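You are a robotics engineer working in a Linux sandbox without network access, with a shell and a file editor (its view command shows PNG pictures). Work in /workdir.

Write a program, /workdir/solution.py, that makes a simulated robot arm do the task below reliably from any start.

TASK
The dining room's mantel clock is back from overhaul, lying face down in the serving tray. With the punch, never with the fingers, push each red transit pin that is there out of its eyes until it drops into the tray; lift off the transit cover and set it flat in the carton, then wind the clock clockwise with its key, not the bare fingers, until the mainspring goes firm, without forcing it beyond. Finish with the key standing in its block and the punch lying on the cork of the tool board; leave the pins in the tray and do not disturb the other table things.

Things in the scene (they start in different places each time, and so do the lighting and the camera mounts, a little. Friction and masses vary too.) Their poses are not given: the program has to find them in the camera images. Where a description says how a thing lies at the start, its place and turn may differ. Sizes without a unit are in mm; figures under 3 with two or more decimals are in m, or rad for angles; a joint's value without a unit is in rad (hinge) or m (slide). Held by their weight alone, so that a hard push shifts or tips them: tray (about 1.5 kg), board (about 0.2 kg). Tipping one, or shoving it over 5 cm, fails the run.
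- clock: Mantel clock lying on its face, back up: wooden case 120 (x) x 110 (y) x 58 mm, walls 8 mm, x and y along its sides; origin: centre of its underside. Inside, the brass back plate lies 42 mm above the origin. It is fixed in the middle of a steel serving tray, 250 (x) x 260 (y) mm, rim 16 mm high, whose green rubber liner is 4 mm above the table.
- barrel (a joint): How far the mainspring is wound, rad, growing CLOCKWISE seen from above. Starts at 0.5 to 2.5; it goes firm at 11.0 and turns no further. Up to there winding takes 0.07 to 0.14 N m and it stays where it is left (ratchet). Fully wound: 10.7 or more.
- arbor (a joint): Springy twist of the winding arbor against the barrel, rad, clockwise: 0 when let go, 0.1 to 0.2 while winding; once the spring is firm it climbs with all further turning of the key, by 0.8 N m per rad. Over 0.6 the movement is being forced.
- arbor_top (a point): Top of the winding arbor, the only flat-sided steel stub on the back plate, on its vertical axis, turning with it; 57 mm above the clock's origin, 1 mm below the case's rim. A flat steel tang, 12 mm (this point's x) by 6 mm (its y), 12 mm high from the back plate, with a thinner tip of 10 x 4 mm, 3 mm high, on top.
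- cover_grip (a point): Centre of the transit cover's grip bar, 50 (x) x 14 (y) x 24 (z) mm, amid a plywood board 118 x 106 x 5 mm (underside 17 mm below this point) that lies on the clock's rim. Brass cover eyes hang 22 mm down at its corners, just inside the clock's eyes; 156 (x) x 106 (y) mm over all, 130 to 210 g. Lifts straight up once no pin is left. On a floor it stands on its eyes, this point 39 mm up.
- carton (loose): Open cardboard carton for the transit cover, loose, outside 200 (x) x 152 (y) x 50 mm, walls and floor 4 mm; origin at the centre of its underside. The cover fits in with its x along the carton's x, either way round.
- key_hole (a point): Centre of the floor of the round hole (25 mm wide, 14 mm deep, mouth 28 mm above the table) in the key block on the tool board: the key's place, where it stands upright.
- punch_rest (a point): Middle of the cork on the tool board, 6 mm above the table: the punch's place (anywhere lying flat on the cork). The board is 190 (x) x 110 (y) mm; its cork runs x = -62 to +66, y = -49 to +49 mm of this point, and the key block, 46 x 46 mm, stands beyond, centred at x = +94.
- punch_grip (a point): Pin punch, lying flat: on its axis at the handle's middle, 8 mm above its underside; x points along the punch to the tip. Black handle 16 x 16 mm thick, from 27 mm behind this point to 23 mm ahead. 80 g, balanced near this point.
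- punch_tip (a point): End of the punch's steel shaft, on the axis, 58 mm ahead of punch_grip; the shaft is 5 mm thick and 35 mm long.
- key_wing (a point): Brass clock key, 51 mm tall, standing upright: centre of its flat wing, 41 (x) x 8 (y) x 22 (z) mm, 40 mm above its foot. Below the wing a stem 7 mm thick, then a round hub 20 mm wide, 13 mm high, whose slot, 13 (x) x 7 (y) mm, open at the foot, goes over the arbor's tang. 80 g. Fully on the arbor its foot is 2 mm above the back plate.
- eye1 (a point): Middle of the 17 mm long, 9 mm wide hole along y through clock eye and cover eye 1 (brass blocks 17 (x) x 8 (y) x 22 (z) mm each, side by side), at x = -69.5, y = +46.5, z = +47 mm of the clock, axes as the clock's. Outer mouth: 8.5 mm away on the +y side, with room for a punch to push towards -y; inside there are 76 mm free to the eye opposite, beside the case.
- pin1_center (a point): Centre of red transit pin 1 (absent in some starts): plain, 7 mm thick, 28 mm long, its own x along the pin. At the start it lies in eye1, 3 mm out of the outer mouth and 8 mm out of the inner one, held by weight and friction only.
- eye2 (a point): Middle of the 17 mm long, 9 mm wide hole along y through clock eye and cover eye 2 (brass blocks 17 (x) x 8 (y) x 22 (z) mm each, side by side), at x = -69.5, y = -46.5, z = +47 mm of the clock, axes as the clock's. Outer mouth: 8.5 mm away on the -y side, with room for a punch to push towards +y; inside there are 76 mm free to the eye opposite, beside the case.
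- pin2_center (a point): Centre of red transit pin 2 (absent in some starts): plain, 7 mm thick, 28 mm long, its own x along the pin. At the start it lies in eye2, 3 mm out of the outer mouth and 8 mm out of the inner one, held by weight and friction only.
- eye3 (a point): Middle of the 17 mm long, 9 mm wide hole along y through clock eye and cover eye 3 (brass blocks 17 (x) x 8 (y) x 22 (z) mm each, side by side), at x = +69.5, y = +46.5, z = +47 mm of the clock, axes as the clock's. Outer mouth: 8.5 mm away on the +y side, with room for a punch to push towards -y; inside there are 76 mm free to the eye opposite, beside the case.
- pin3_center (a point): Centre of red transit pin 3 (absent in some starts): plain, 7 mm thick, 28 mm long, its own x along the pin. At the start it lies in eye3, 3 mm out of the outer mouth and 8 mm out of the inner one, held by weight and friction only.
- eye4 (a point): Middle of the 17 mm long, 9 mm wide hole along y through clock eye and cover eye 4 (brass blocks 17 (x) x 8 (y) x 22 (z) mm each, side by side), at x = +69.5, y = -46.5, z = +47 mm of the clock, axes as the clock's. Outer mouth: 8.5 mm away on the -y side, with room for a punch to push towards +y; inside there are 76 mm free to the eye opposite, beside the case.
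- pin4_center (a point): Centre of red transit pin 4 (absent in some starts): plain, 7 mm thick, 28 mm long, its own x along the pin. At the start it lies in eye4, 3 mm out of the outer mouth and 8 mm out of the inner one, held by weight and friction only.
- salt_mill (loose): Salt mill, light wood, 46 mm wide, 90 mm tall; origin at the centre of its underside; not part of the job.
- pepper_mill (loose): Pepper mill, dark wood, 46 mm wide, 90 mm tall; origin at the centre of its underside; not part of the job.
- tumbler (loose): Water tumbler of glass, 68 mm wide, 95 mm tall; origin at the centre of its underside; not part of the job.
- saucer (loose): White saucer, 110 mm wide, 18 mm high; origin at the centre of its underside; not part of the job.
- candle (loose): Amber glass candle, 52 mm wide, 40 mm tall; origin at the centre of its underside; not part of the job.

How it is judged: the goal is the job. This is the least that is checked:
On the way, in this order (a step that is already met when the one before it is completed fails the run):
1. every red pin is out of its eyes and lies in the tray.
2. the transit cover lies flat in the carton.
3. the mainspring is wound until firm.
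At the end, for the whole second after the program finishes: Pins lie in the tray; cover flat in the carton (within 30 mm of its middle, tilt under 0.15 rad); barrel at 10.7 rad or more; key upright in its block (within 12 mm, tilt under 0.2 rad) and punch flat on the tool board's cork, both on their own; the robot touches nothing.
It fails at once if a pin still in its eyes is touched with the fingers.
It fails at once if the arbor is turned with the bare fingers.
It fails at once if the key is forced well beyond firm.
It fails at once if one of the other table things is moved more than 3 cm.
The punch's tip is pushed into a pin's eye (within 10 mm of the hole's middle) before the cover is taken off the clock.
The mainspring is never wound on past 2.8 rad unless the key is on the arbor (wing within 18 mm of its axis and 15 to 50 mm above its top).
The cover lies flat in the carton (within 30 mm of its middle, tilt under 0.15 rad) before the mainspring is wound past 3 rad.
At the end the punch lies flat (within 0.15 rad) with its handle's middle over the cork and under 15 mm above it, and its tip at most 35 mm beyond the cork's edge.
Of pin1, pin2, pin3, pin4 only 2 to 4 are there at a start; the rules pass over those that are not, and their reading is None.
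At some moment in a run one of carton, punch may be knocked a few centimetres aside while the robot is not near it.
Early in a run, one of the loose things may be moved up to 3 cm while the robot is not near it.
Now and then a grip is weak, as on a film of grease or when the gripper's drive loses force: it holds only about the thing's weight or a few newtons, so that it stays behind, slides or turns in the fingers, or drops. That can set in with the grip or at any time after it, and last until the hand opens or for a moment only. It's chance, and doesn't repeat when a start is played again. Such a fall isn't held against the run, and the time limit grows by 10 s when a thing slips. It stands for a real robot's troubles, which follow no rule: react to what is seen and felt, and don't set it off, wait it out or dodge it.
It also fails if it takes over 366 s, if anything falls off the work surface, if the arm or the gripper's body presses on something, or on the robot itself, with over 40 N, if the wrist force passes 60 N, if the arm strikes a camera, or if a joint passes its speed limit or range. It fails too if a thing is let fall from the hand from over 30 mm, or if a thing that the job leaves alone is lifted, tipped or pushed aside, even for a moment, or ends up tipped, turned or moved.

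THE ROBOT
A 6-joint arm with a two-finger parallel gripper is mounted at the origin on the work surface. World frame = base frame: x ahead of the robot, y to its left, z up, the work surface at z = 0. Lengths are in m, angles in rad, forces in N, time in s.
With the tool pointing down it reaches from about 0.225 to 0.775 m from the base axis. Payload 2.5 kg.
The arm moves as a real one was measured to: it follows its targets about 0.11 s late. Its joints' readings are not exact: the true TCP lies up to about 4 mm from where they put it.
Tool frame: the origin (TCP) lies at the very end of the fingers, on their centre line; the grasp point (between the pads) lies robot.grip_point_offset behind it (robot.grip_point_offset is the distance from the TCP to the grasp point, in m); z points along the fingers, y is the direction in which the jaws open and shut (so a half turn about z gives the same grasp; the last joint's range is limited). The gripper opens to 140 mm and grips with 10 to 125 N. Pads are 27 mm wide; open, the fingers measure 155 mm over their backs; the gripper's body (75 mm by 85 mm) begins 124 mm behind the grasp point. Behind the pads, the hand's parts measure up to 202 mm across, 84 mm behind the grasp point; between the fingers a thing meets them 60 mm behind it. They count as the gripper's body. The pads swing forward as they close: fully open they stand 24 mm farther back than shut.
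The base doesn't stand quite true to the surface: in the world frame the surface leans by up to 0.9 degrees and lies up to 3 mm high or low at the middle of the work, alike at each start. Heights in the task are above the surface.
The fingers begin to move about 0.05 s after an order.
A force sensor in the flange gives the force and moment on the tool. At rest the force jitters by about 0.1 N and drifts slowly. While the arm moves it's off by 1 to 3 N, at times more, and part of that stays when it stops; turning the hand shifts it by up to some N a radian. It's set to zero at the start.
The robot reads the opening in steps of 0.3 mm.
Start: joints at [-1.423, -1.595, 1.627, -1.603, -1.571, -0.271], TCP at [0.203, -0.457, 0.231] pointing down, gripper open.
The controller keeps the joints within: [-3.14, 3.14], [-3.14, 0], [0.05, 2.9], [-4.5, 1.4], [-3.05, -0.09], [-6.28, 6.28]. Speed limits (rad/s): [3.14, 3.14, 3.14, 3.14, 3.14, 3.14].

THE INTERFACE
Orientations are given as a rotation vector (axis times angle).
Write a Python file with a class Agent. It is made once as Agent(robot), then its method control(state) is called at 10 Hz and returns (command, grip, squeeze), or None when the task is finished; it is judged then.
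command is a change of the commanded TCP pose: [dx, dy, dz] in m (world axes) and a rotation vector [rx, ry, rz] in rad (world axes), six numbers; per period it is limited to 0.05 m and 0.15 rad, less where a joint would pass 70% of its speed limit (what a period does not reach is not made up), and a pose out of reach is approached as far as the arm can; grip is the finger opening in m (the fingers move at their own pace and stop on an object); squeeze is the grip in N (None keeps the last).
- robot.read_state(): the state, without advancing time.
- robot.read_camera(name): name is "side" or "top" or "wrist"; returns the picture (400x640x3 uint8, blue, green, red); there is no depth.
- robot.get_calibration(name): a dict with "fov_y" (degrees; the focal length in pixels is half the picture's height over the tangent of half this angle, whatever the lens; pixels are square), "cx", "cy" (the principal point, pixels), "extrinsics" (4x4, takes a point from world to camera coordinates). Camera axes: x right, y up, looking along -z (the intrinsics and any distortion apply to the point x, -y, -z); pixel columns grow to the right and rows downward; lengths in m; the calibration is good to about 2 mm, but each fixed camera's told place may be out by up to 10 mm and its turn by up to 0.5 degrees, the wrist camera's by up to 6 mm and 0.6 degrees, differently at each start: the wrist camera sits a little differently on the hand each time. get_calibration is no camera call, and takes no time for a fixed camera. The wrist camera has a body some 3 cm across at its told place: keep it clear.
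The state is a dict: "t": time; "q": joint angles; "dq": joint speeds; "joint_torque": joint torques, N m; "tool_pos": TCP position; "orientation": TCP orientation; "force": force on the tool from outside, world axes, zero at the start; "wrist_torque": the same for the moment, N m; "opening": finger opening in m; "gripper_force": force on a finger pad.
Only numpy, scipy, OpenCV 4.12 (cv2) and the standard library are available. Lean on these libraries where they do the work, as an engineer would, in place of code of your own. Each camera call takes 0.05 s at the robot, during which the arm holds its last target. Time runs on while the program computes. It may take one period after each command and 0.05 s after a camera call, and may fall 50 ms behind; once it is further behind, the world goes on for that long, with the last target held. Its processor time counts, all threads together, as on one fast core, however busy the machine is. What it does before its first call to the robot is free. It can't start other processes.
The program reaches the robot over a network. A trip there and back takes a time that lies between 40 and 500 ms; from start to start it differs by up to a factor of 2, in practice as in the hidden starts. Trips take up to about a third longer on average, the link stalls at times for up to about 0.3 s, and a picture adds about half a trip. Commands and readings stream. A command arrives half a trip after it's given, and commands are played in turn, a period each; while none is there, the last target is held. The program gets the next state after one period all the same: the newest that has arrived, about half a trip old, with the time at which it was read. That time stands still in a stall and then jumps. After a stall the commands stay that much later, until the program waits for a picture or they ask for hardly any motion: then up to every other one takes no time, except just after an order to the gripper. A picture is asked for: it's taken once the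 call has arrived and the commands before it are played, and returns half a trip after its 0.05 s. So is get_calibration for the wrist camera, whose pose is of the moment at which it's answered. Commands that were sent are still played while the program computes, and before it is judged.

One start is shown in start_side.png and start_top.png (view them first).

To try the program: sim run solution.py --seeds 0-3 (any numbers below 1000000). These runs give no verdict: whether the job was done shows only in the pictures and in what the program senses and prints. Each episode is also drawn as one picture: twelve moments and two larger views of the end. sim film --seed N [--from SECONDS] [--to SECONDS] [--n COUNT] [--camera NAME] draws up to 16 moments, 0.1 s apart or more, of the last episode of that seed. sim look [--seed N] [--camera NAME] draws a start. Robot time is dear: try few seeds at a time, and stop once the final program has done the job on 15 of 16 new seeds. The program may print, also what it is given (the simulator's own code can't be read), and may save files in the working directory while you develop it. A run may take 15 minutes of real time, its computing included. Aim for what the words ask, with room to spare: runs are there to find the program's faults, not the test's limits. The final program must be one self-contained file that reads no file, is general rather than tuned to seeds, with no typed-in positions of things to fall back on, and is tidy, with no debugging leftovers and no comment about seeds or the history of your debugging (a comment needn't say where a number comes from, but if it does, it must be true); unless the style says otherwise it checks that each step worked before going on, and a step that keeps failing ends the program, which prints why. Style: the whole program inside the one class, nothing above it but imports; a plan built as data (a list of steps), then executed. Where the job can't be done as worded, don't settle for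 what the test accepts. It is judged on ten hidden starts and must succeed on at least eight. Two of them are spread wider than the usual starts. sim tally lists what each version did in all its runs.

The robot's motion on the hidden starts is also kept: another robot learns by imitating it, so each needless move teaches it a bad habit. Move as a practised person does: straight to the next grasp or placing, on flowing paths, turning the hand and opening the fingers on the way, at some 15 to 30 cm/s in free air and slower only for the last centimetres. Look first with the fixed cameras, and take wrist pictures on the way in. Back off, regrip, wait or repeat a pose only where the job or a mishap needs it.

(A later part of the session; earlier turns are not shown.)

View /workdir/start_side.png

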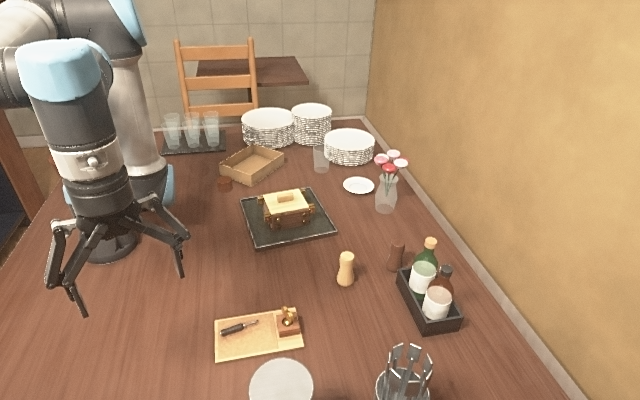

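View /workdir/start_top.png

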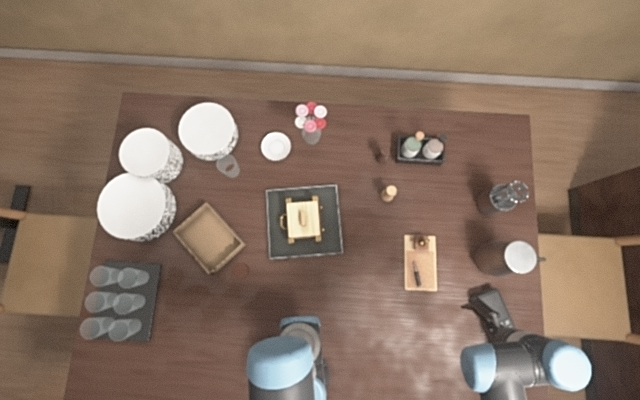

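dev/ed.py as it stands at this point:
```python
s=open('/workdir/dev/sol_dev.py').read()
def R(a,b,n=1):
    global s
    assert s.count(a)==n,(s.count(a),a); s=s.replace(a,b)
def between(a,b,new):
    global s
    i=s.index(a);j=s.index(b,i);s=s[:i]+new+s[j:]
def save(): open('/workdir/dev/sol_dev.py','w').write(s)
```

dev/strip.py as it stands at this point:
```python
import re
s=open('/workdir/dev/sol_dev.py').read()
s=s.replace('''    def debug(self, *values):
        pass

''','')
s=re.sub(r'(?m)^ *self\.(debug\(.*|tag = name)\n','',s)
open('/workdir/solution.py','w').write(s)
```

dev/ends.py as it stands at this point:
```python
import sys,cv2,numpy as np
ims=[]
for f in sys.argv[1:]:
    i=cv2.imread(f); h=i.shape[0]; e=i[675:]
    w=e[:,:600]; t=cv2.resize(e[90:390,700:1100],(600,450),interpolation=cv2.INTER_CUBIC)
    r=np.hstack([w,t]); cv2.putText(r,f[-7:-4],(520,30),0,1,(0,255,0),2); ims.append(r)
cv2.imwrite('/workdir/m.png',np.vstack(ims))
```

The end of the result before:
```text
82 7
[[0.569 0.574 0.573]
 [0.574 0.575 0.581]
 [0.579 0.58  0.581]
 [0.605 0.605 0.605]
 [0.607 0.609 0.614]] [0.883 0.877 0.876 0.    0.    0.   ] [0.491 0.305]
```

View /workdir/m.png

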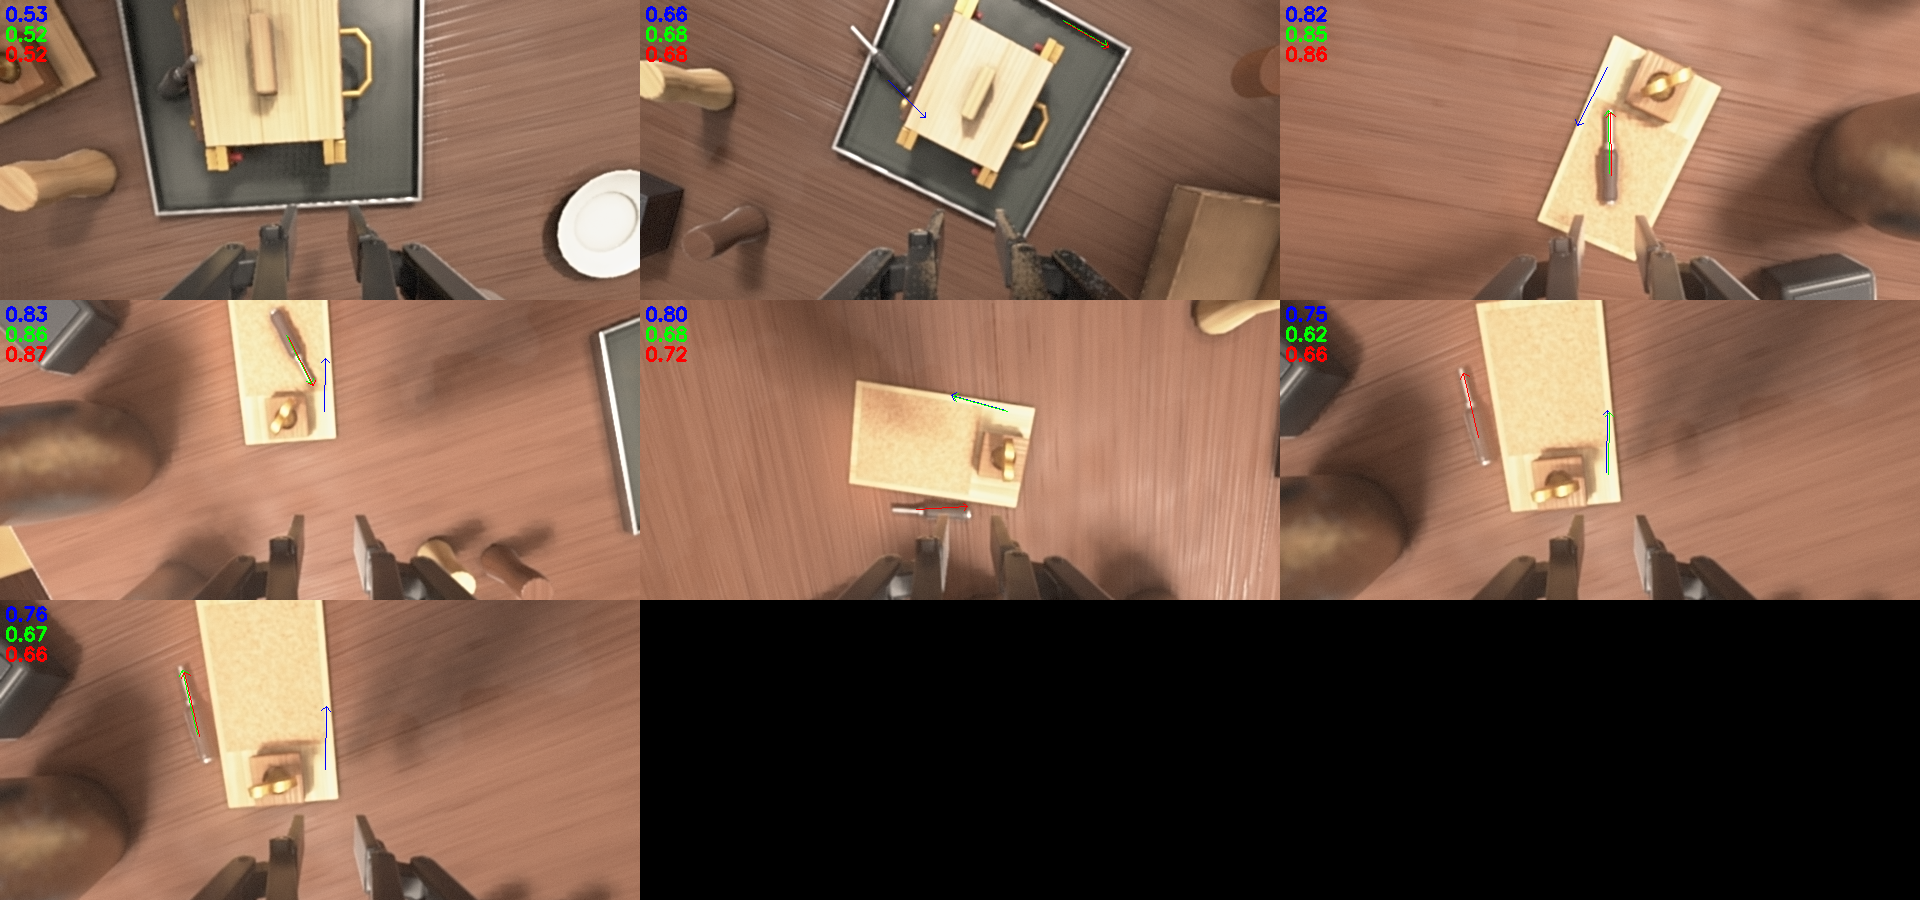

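```bash
cd /workdir/dev; python3 - <<'E'
from ed import *
R('''        colour = self.unobstructed((red - blue + self.GW * (green - blue)) / (1 + self.GW / 2))
''','''        colour = self.unobstructed((red - blue) / 2 + green - blue)     # glaring wood loses its red but stays yellow
''')
R("0.14) - 0.048 * self.heading(yaw)","0.14) - 0.06 * self.heading(yaw)")
save()
E
cd ..; python3 dev/strip.py; python3 -m pyflakes solution.py; awk 'length>120' solution.py; md5sum solution.py; sim run solution.py --seeds 431,440-443 | tee -a dev/final.txt | grep -v drawn; python3 dev/ends.py $(ls -t pics/film_*_???.png | head -5 | sort)
```

View /workdir/m.png

```text
4aa4af3262291629ac64e9bb8cf6a3cd  solution.py
seed 431: ran (87.68 s, 0.82 s of it while the program computed)
  peaks (forces smoothed over 0.04 s; joint_speed as a share of its limit): {'wrist_N': 2.93, 'joint_speed': 0.44}
  printed:
    18.7 s, push pins: a pin is still in its eyes
    69.2 s: the mainspring went firm; the torque rose by 0.07 N m.
    77.2 s, withdraw: the punch is off the cork
    The clock is wound and the tools are back in their places.
seed 440: ran (63.14 s, 0.57 s of it while the program computed)
  peaks (forces smoothed over 0.04 s; joint_speed as a share of its limit): {'wrist_N': 4.12, 'joint_speed': 0.44}
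  printed:
    54.6 s: the mainspring went firm; the torque rose by 0.08 N m.
    The clock is wound and the tools are back in their places.
seed 441: ran (66.58 s, 0.58 s of it while the program computed)
  peaks (forces smoothed over 0.04 s; joint_speed as a share of its limit): {'wrist_N': 2.76, 'joint_speed': 0.44}
  printed:
    58.0 s: the mainspring went firm; the torque rose by 0.08 N m.
    The clock is wound and the tools are back in their places.
seed 442: ran (66.72 s, 0.54 s of it while the program computed)
  peaks (forces smoothed over 0.04 s; joint_speed as a share of its limit): {'wrist_N': 3.26, 'joint_speed': 0.44}
  printed:
    58.0 s: the mainspring went firm; the torque rose by 0.10 N m.
    The clock is wound and the tools are back in their places.
seed 443: ran (60.1 s, 0.53 s of it while the program computed)
  peaks (forces smoothed over 0.04 s; joint_speed as a share of its limit): {'wrist_N': 4.06, 'joint_speed': 0.44}
  printed:
    51.0 s: the mainspring went firm; the torque rose by 0.08 N m.
    The clock is wound and the tools are back in their places.
5 run
```

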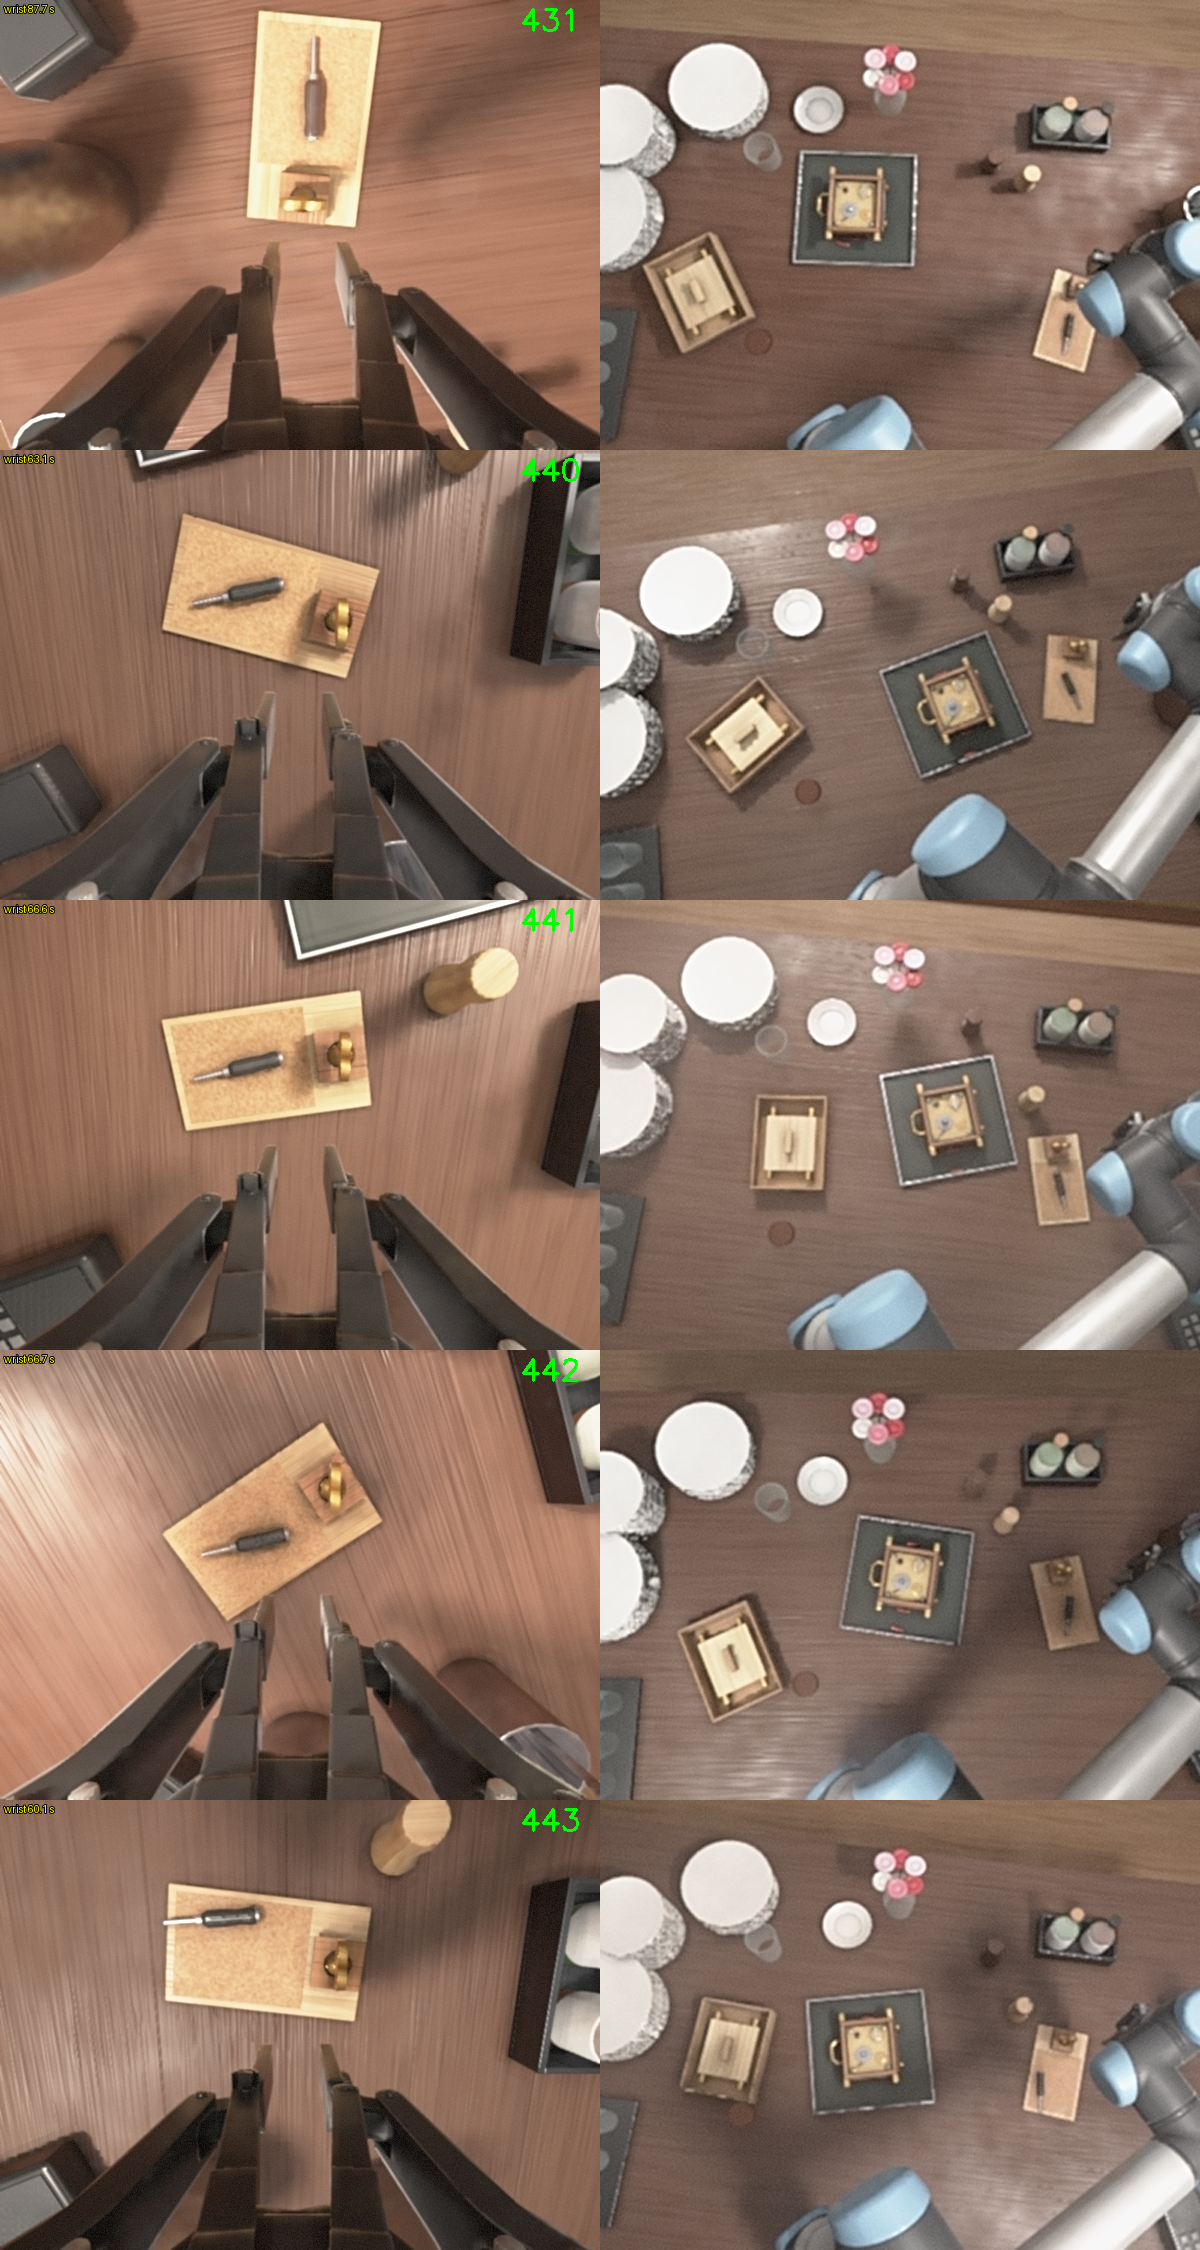

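```bash
cd /workdir; b=$(sim film --seed 431 --from 8 --to 18.7 --n 16 --camera wrist| awk '{print $2}'); cp $b m2.png; sim run solution.py --seeds 444-447 | tee -a dev/final.txt | grep -v drawn; python3 dev/ends.py $(ls -t pics/film_*_???.png | head -4 | sort)
```

View /workdir/m2.png

View /workdir/m.png

```text
seed 444: ran (66.73 s, 0.65 s of it while the program computed)
  peaks (forces smoothed over 0.04 s; joint_speed as a share of its limit): {'wrist_N': 3.48, 'joint_speed': 0.56}
  printed:
    57.5 s: the mainspring went firm; the torque rose by 0.08 N m.
    The clock is wound and the tools are back in their places.
seed 445: ran (71.68 s, 0.74 s of it while the program computed)
  peaks (forces smoothed over 0.04 s; joint_speed as a share of its limit): {'wrist_N': 16.68, 'joint_speed': 0.44}
  printed:
    5.0 s, push pins: the grip on the punch is weak
    63.4 s: the mainspring went firm; the torque rose by 0.08 N m.
    The clock is wound and the tools are back in their places.
seed 446: ran (67.82 s, 0.57 s of it while the program computed)
  peaks (forces smoothed over 0.04 s; joint_speed as a share of its limit): {'wrist_N': 3.31, 'joint_speed': 0.44}
  printed:
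    28.4 s, stow cover: the cover slipped out of the fingers
    59.1 s: the mainspring went firm; the torque rose by 0.08 N m.
    The clock is wound and the tools are back in their places.
seed 447: ran (62.3 s, 0.53 s of it while the program computed)
  peaks (forces smoothed over 0.04 s; joint_speed as a share of its limit): {'wrist_N': 3.77, 'joint_speed': 0.44}
  printed:
    54.0 s: the mainspring went firm; the torque rose by 0.09 N m.
    The clock is wound and the tools are back in their places.
4 run
```

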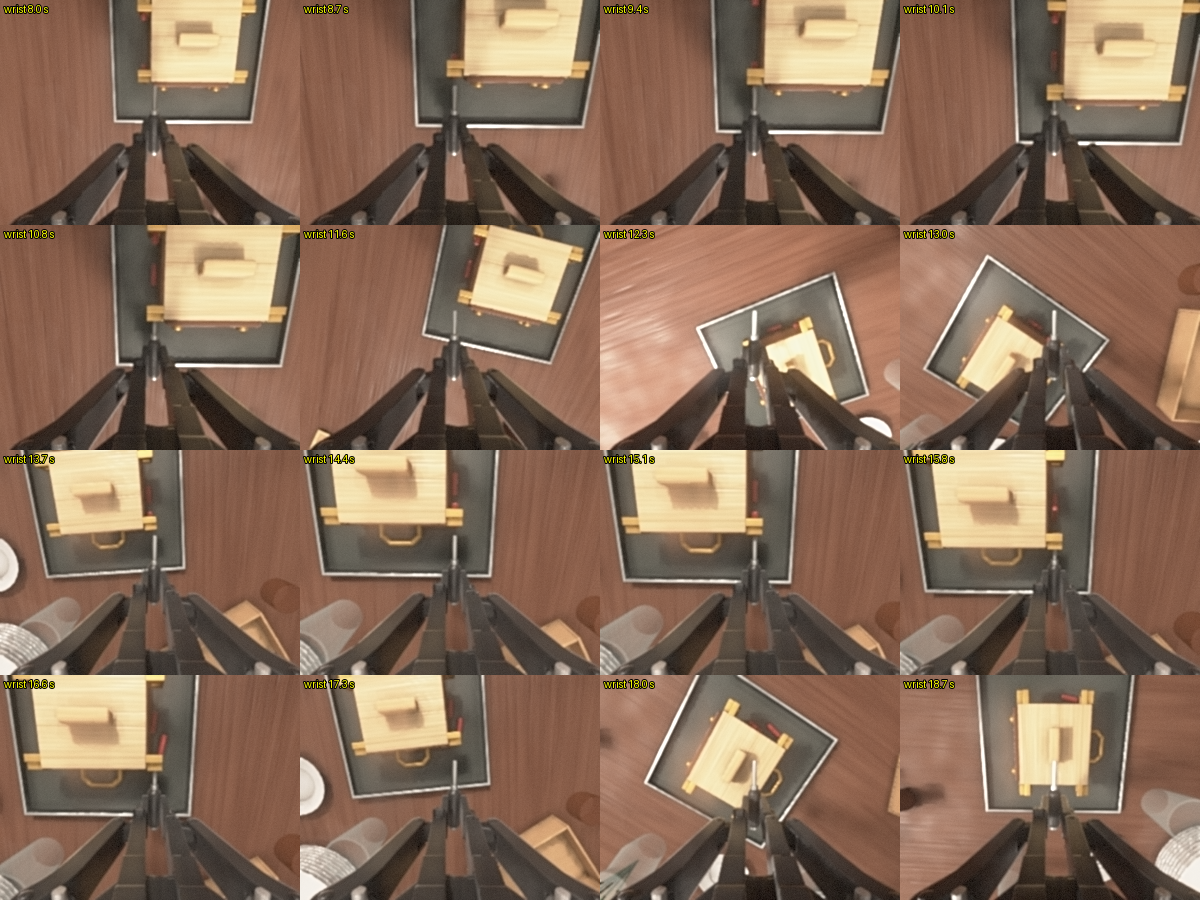

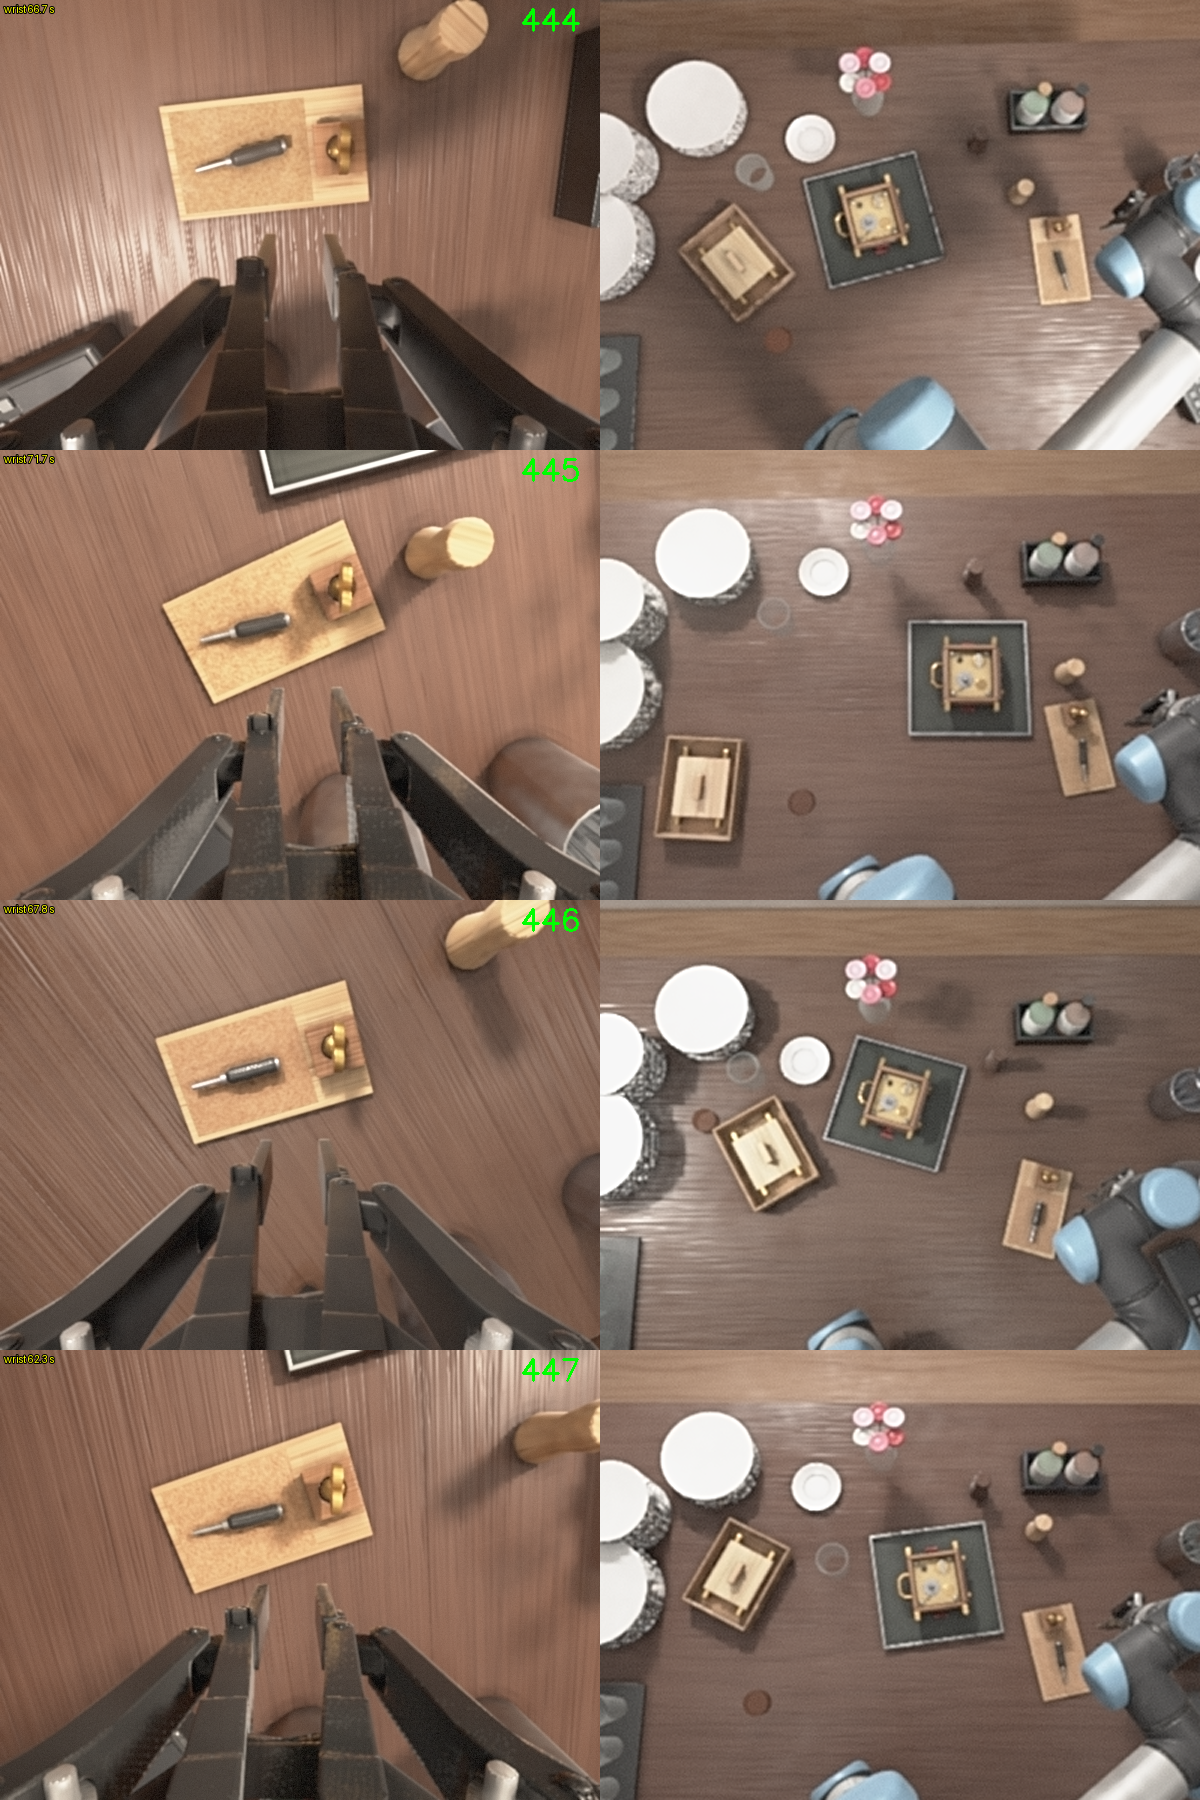

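```bash
cd /workdir; sim run solution.py --seeds 448-451 | tee -a dev/final.txt | grep -v drawn; python3 dev/ends.py $(ls -t pics/film_*_???.png | head -4 | sort)
```

View /workdir/m.png

```text
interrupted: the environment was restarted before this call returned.
```

```text
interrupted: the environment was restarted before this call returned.
```

Call bash:
```json
{"restart": true}
```

```bash
cd /workdir; md5sum solution.py; grep -n "debug\|seed\|\.tag\|GW\|EXP" solution.py; tail -22 dev/final.txt | cut -c1-130; ls -t pics | head -5; timeout 20 sim tally | tail -8
```

```text
4aa4af3262291629ac64e9bb8cf6a3cd  solution.py
    59.1 s: the mainspring went firm; the torque rose by 0.08 N m.
    The clock is wound and the tools are back in their places.
seed 447: ran (62.3 s, 0.53 s of it while the program computed)
  peaks (forces smoothed over 0.04 s; joint_speed as a share of its limit): {'wrist_N': 3.77, 'joint_speed': 0.44}
  printed:
    54.0 s: the mainspring went firm; the torque rose by 0.09 N m.
    The clock is wound and the tools are back in their places.
seed 444 drawn, picture: /workdir/pics/film_183_444.png
seed 445 drawn, picture: /workdir/pics/film_183_445.png
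seed 446 drawn, picture: /workdir/pics/film_183_446.png
seed 447 drawn, picture: /workdir/pics/film_183_447.png
4 run
seed 448: ran (64.87 s, 0.7 s of it while the program computed)
  peaks (forces smoothed over 0.04 s; joint_speed as a share of its limit): {'wrist_N': 3.4, 'joint_speed': 0.44}
  printed:
    55.9 s: the mainspring went firm; the torque rose by 0.08 N m.
    The clock is wound and the tools are back in their places.
seed 449: ran (59.03 s, 0.62 s of it while the program computed)
  peaks (forces smoothed over 0.04 s; joint_speed as a share of its limit): {'wrist_N': 5.22, 'joint_speed': 0.52}
  printed:
    50.1 s: the mainspring went firm; the torque rose by 0.08 N m.
    The clock is wound and the tools are back in their places.
film_183_447.png
film_183_446.png
film_183_445.png
film_183_444.png
part_17_431.png
version 29, solution.py: 4 runs, on seeds 180-183; peak wrist force 44 N, highest fall 17 mm, largest shift of a thing to be left alone 13 mm
version 30, dev/run.py: 2 runs, on seeds 181,183; peak wrist force 46 N, highest fall 16 mm, largest shift of a thing to be left alone 13 mm
version 31, solution.py: 13 runs, on seeds 183,400-411; peak wrist force 25 N, highest fall 17 mm, largest shift of a thing to be left alone 13 mm
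version 32, dev/run.py: 1 runs, on seeds 402; peak wrist force 3 N, highest fall 10 mm, largest shift of a thing to be left alone 0 mm
version 33, dev/run.py: 1 runs, on seeds 411; peak wrist force 4 N, highest fall 0 mm, largest shift of a thing to be left alone 0 mm
version 34, solution.py: 12 runs, on seeds 420-431; peak wrist force 17 N, highest fall 16 mm, largest shift of a thing to be left alone 12 mm
version 35, dev/run.py: 1 runs, on seeds 431; peak wrist force 15 N, highest fall 13 mm, largest shift of a thing to be left alone 0 mm
version 36, solution.py as it stands: 13 runs, on seeds 431,440-451; peak wrist force 17 N, highest fall 16 mm, largest shift of a thing to be left alone 0 mm
```

```bash
cd /workdir; timeout 420 sim run solution.py --seeds 450-455 | tee -a dev/final.txt | grep -v drawn; python3 dev/ends.py $(ls -t pics/film_*_45[0-5].png | head -6 | sort); python3 - <<'E'
import cv2,numpy as np
i=cv2.imread('m.png'); h=i.shape[0]
if h==2700: cv2.imwrite('m.png',cv2.resize(np.hstack([i[:1350],i[1350:]]),None,fx=.8,fy=.8,interpolation=cv2.INTER_AREA))
E
for s in 448 449; do timeout 25 sim film --seed $s --from 58 --n 2 --camera top; done; timeout 20 sim tally | tail -1
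```

View /workdir/m.png

```text
seed 450: ran (72.16 s, 0.56 s of it while the program computed)
  peaks (forces smoothed over 0.04 s; joint_speed as a share of its limit): {'wrist_N': 2.58, 'joint_speed': 0.51}
  printed:
    62.9 s: the mainspring went firm; the torque rose by 0.07 N m.
    The clock is wound and the tools are back in their places.
seed 451: ran (77.95 s, 0.59 s of it while the program computed)
  peaks (forces smoothed over 0.04 s; joint_speed as a share of its limit): {'wrist_N': 21.25, 'joint_speed': 0.44}
  printed:
    6.2 s, push pins: the grip on the punch is weak
    69.2 s: the mainspring went firm; the torque rose by 0.08 N m.
    The clock is wound and the tools are back in their places.
seed 452: ran (68.58 s, 0.44 s of it while the program computed)
  peaks (forces smoothed over 0.04 s; joint_speed as a share of its limit): {'wrist_N': 3.01, 'joint_speed': 0.44}
  printed:
    59.6 s: the mainspring went firm; the torque rose by 0.07 N m.
    The clock is wound and the tools are back in their places.
seed 453: ran (63.99 s, 0.65 s of it while the program computed)
  peaks (forces smoothed over 0.04 s; joint_speed as a share of its limit): {'wrist_N': 3.63, 'joint_speed': 0.44}
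  printed:
    36.3 s, seat key: the grip on the key is weak
    55.1 s: the mainspring went firm; the torque rose by 0.07 N m.
    The clock is wound and the tools are back in their places.
seed 454: ran (84.51 s, 0.75 s of it while the program computed)
  peaks (forces smoothed over 0.04 s; joint_speed as a share of its limit): {'wrist_N': 7.74, 'joint_speed': 0.44}
  printed:
    27.1 s, push pins: a pin is still in its eyes
    75.4 s: the mainspring went firm; the torque rose by 0.08 N m.
    The clock is wound and the tools are back in their places.
seed 455: ran (67.53 s, 0.62 s of it while the program computed)
  peaks (forces smoothed over 0.04 s; joint_speed as a share of its limit): {'wrist_N': 3.12, 'joint_speed': 0.44}
  printed:
    58.4 s: the mainspring went firm; the torque rose by 0.09 N m.
    The clock is wound and the tools are back in their places.
6 run
picture: /workdir/pics/part_18_448.png
picture: /workdir/pics/part_19_449.png
version 36, solution.py as it stands: 19 runs, on seeds 431,440-455; peak wrist force 21 N, highest fall 16 mm, largest shift of a thing to be left alone 0 mm
```

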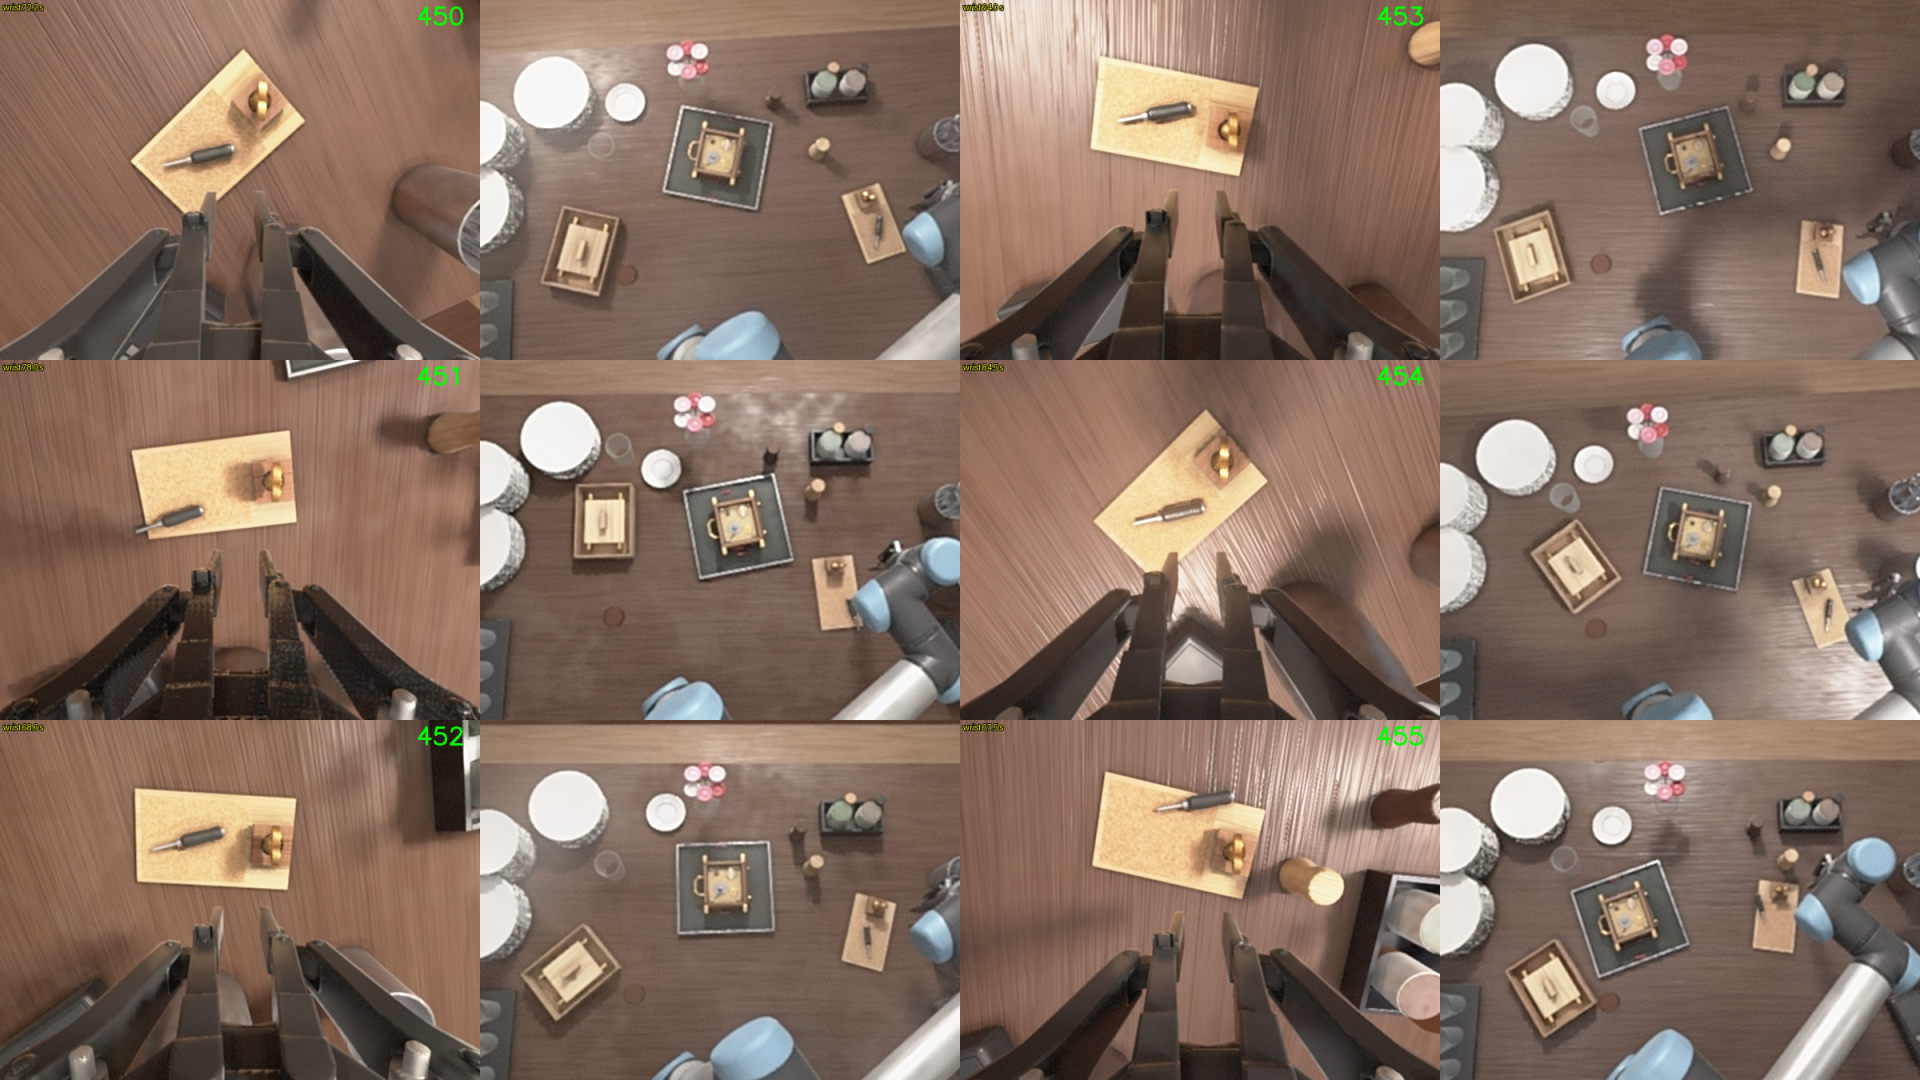

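```bash
cd /workdir; python3 - <<'E'
import cv2,numpy as np,glob,os
i=cv2.imread(max(glob.glob('pics/film_*_455.png'),key=os.path.getmtime))[675:,:600]
z=cv2.resize(i[40:240,140:440],None,fx=4,fy=4,interpolation=cv2.INTER_CUBIC)
o=[cv2.imread(f) for f in ('pics/part_18_448.png','pics/part_19_449.png')]
o=[cv2.resize(a,(1200,a.shape[0]*1200//a.shape[1])) for a in o]
cv2.imwrite('m.png',np.vstack([z]+o))
E
md5sum solution.py; python3 -m pyflakes solution.py
```

View /workdir/m.png

```text
4aa4af3262291629ac64e9bb8cf6a3cd  solution.py
```

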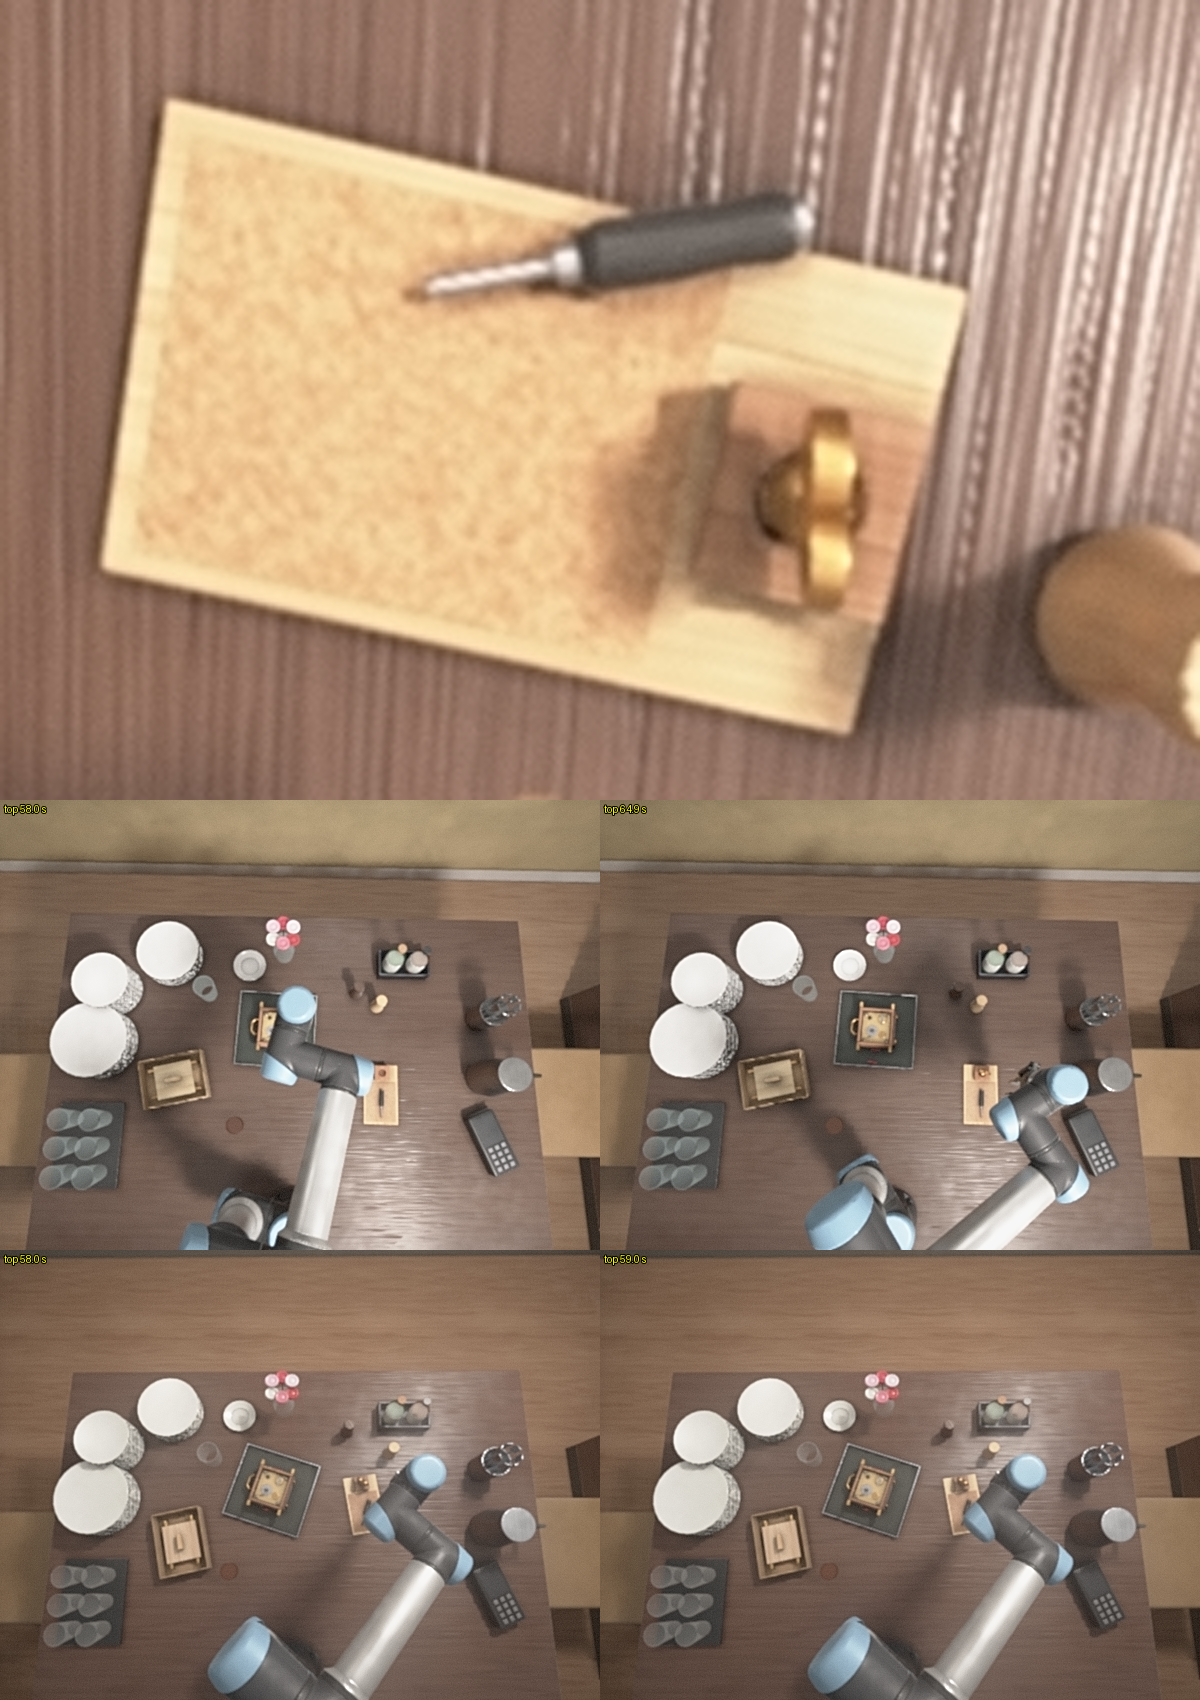

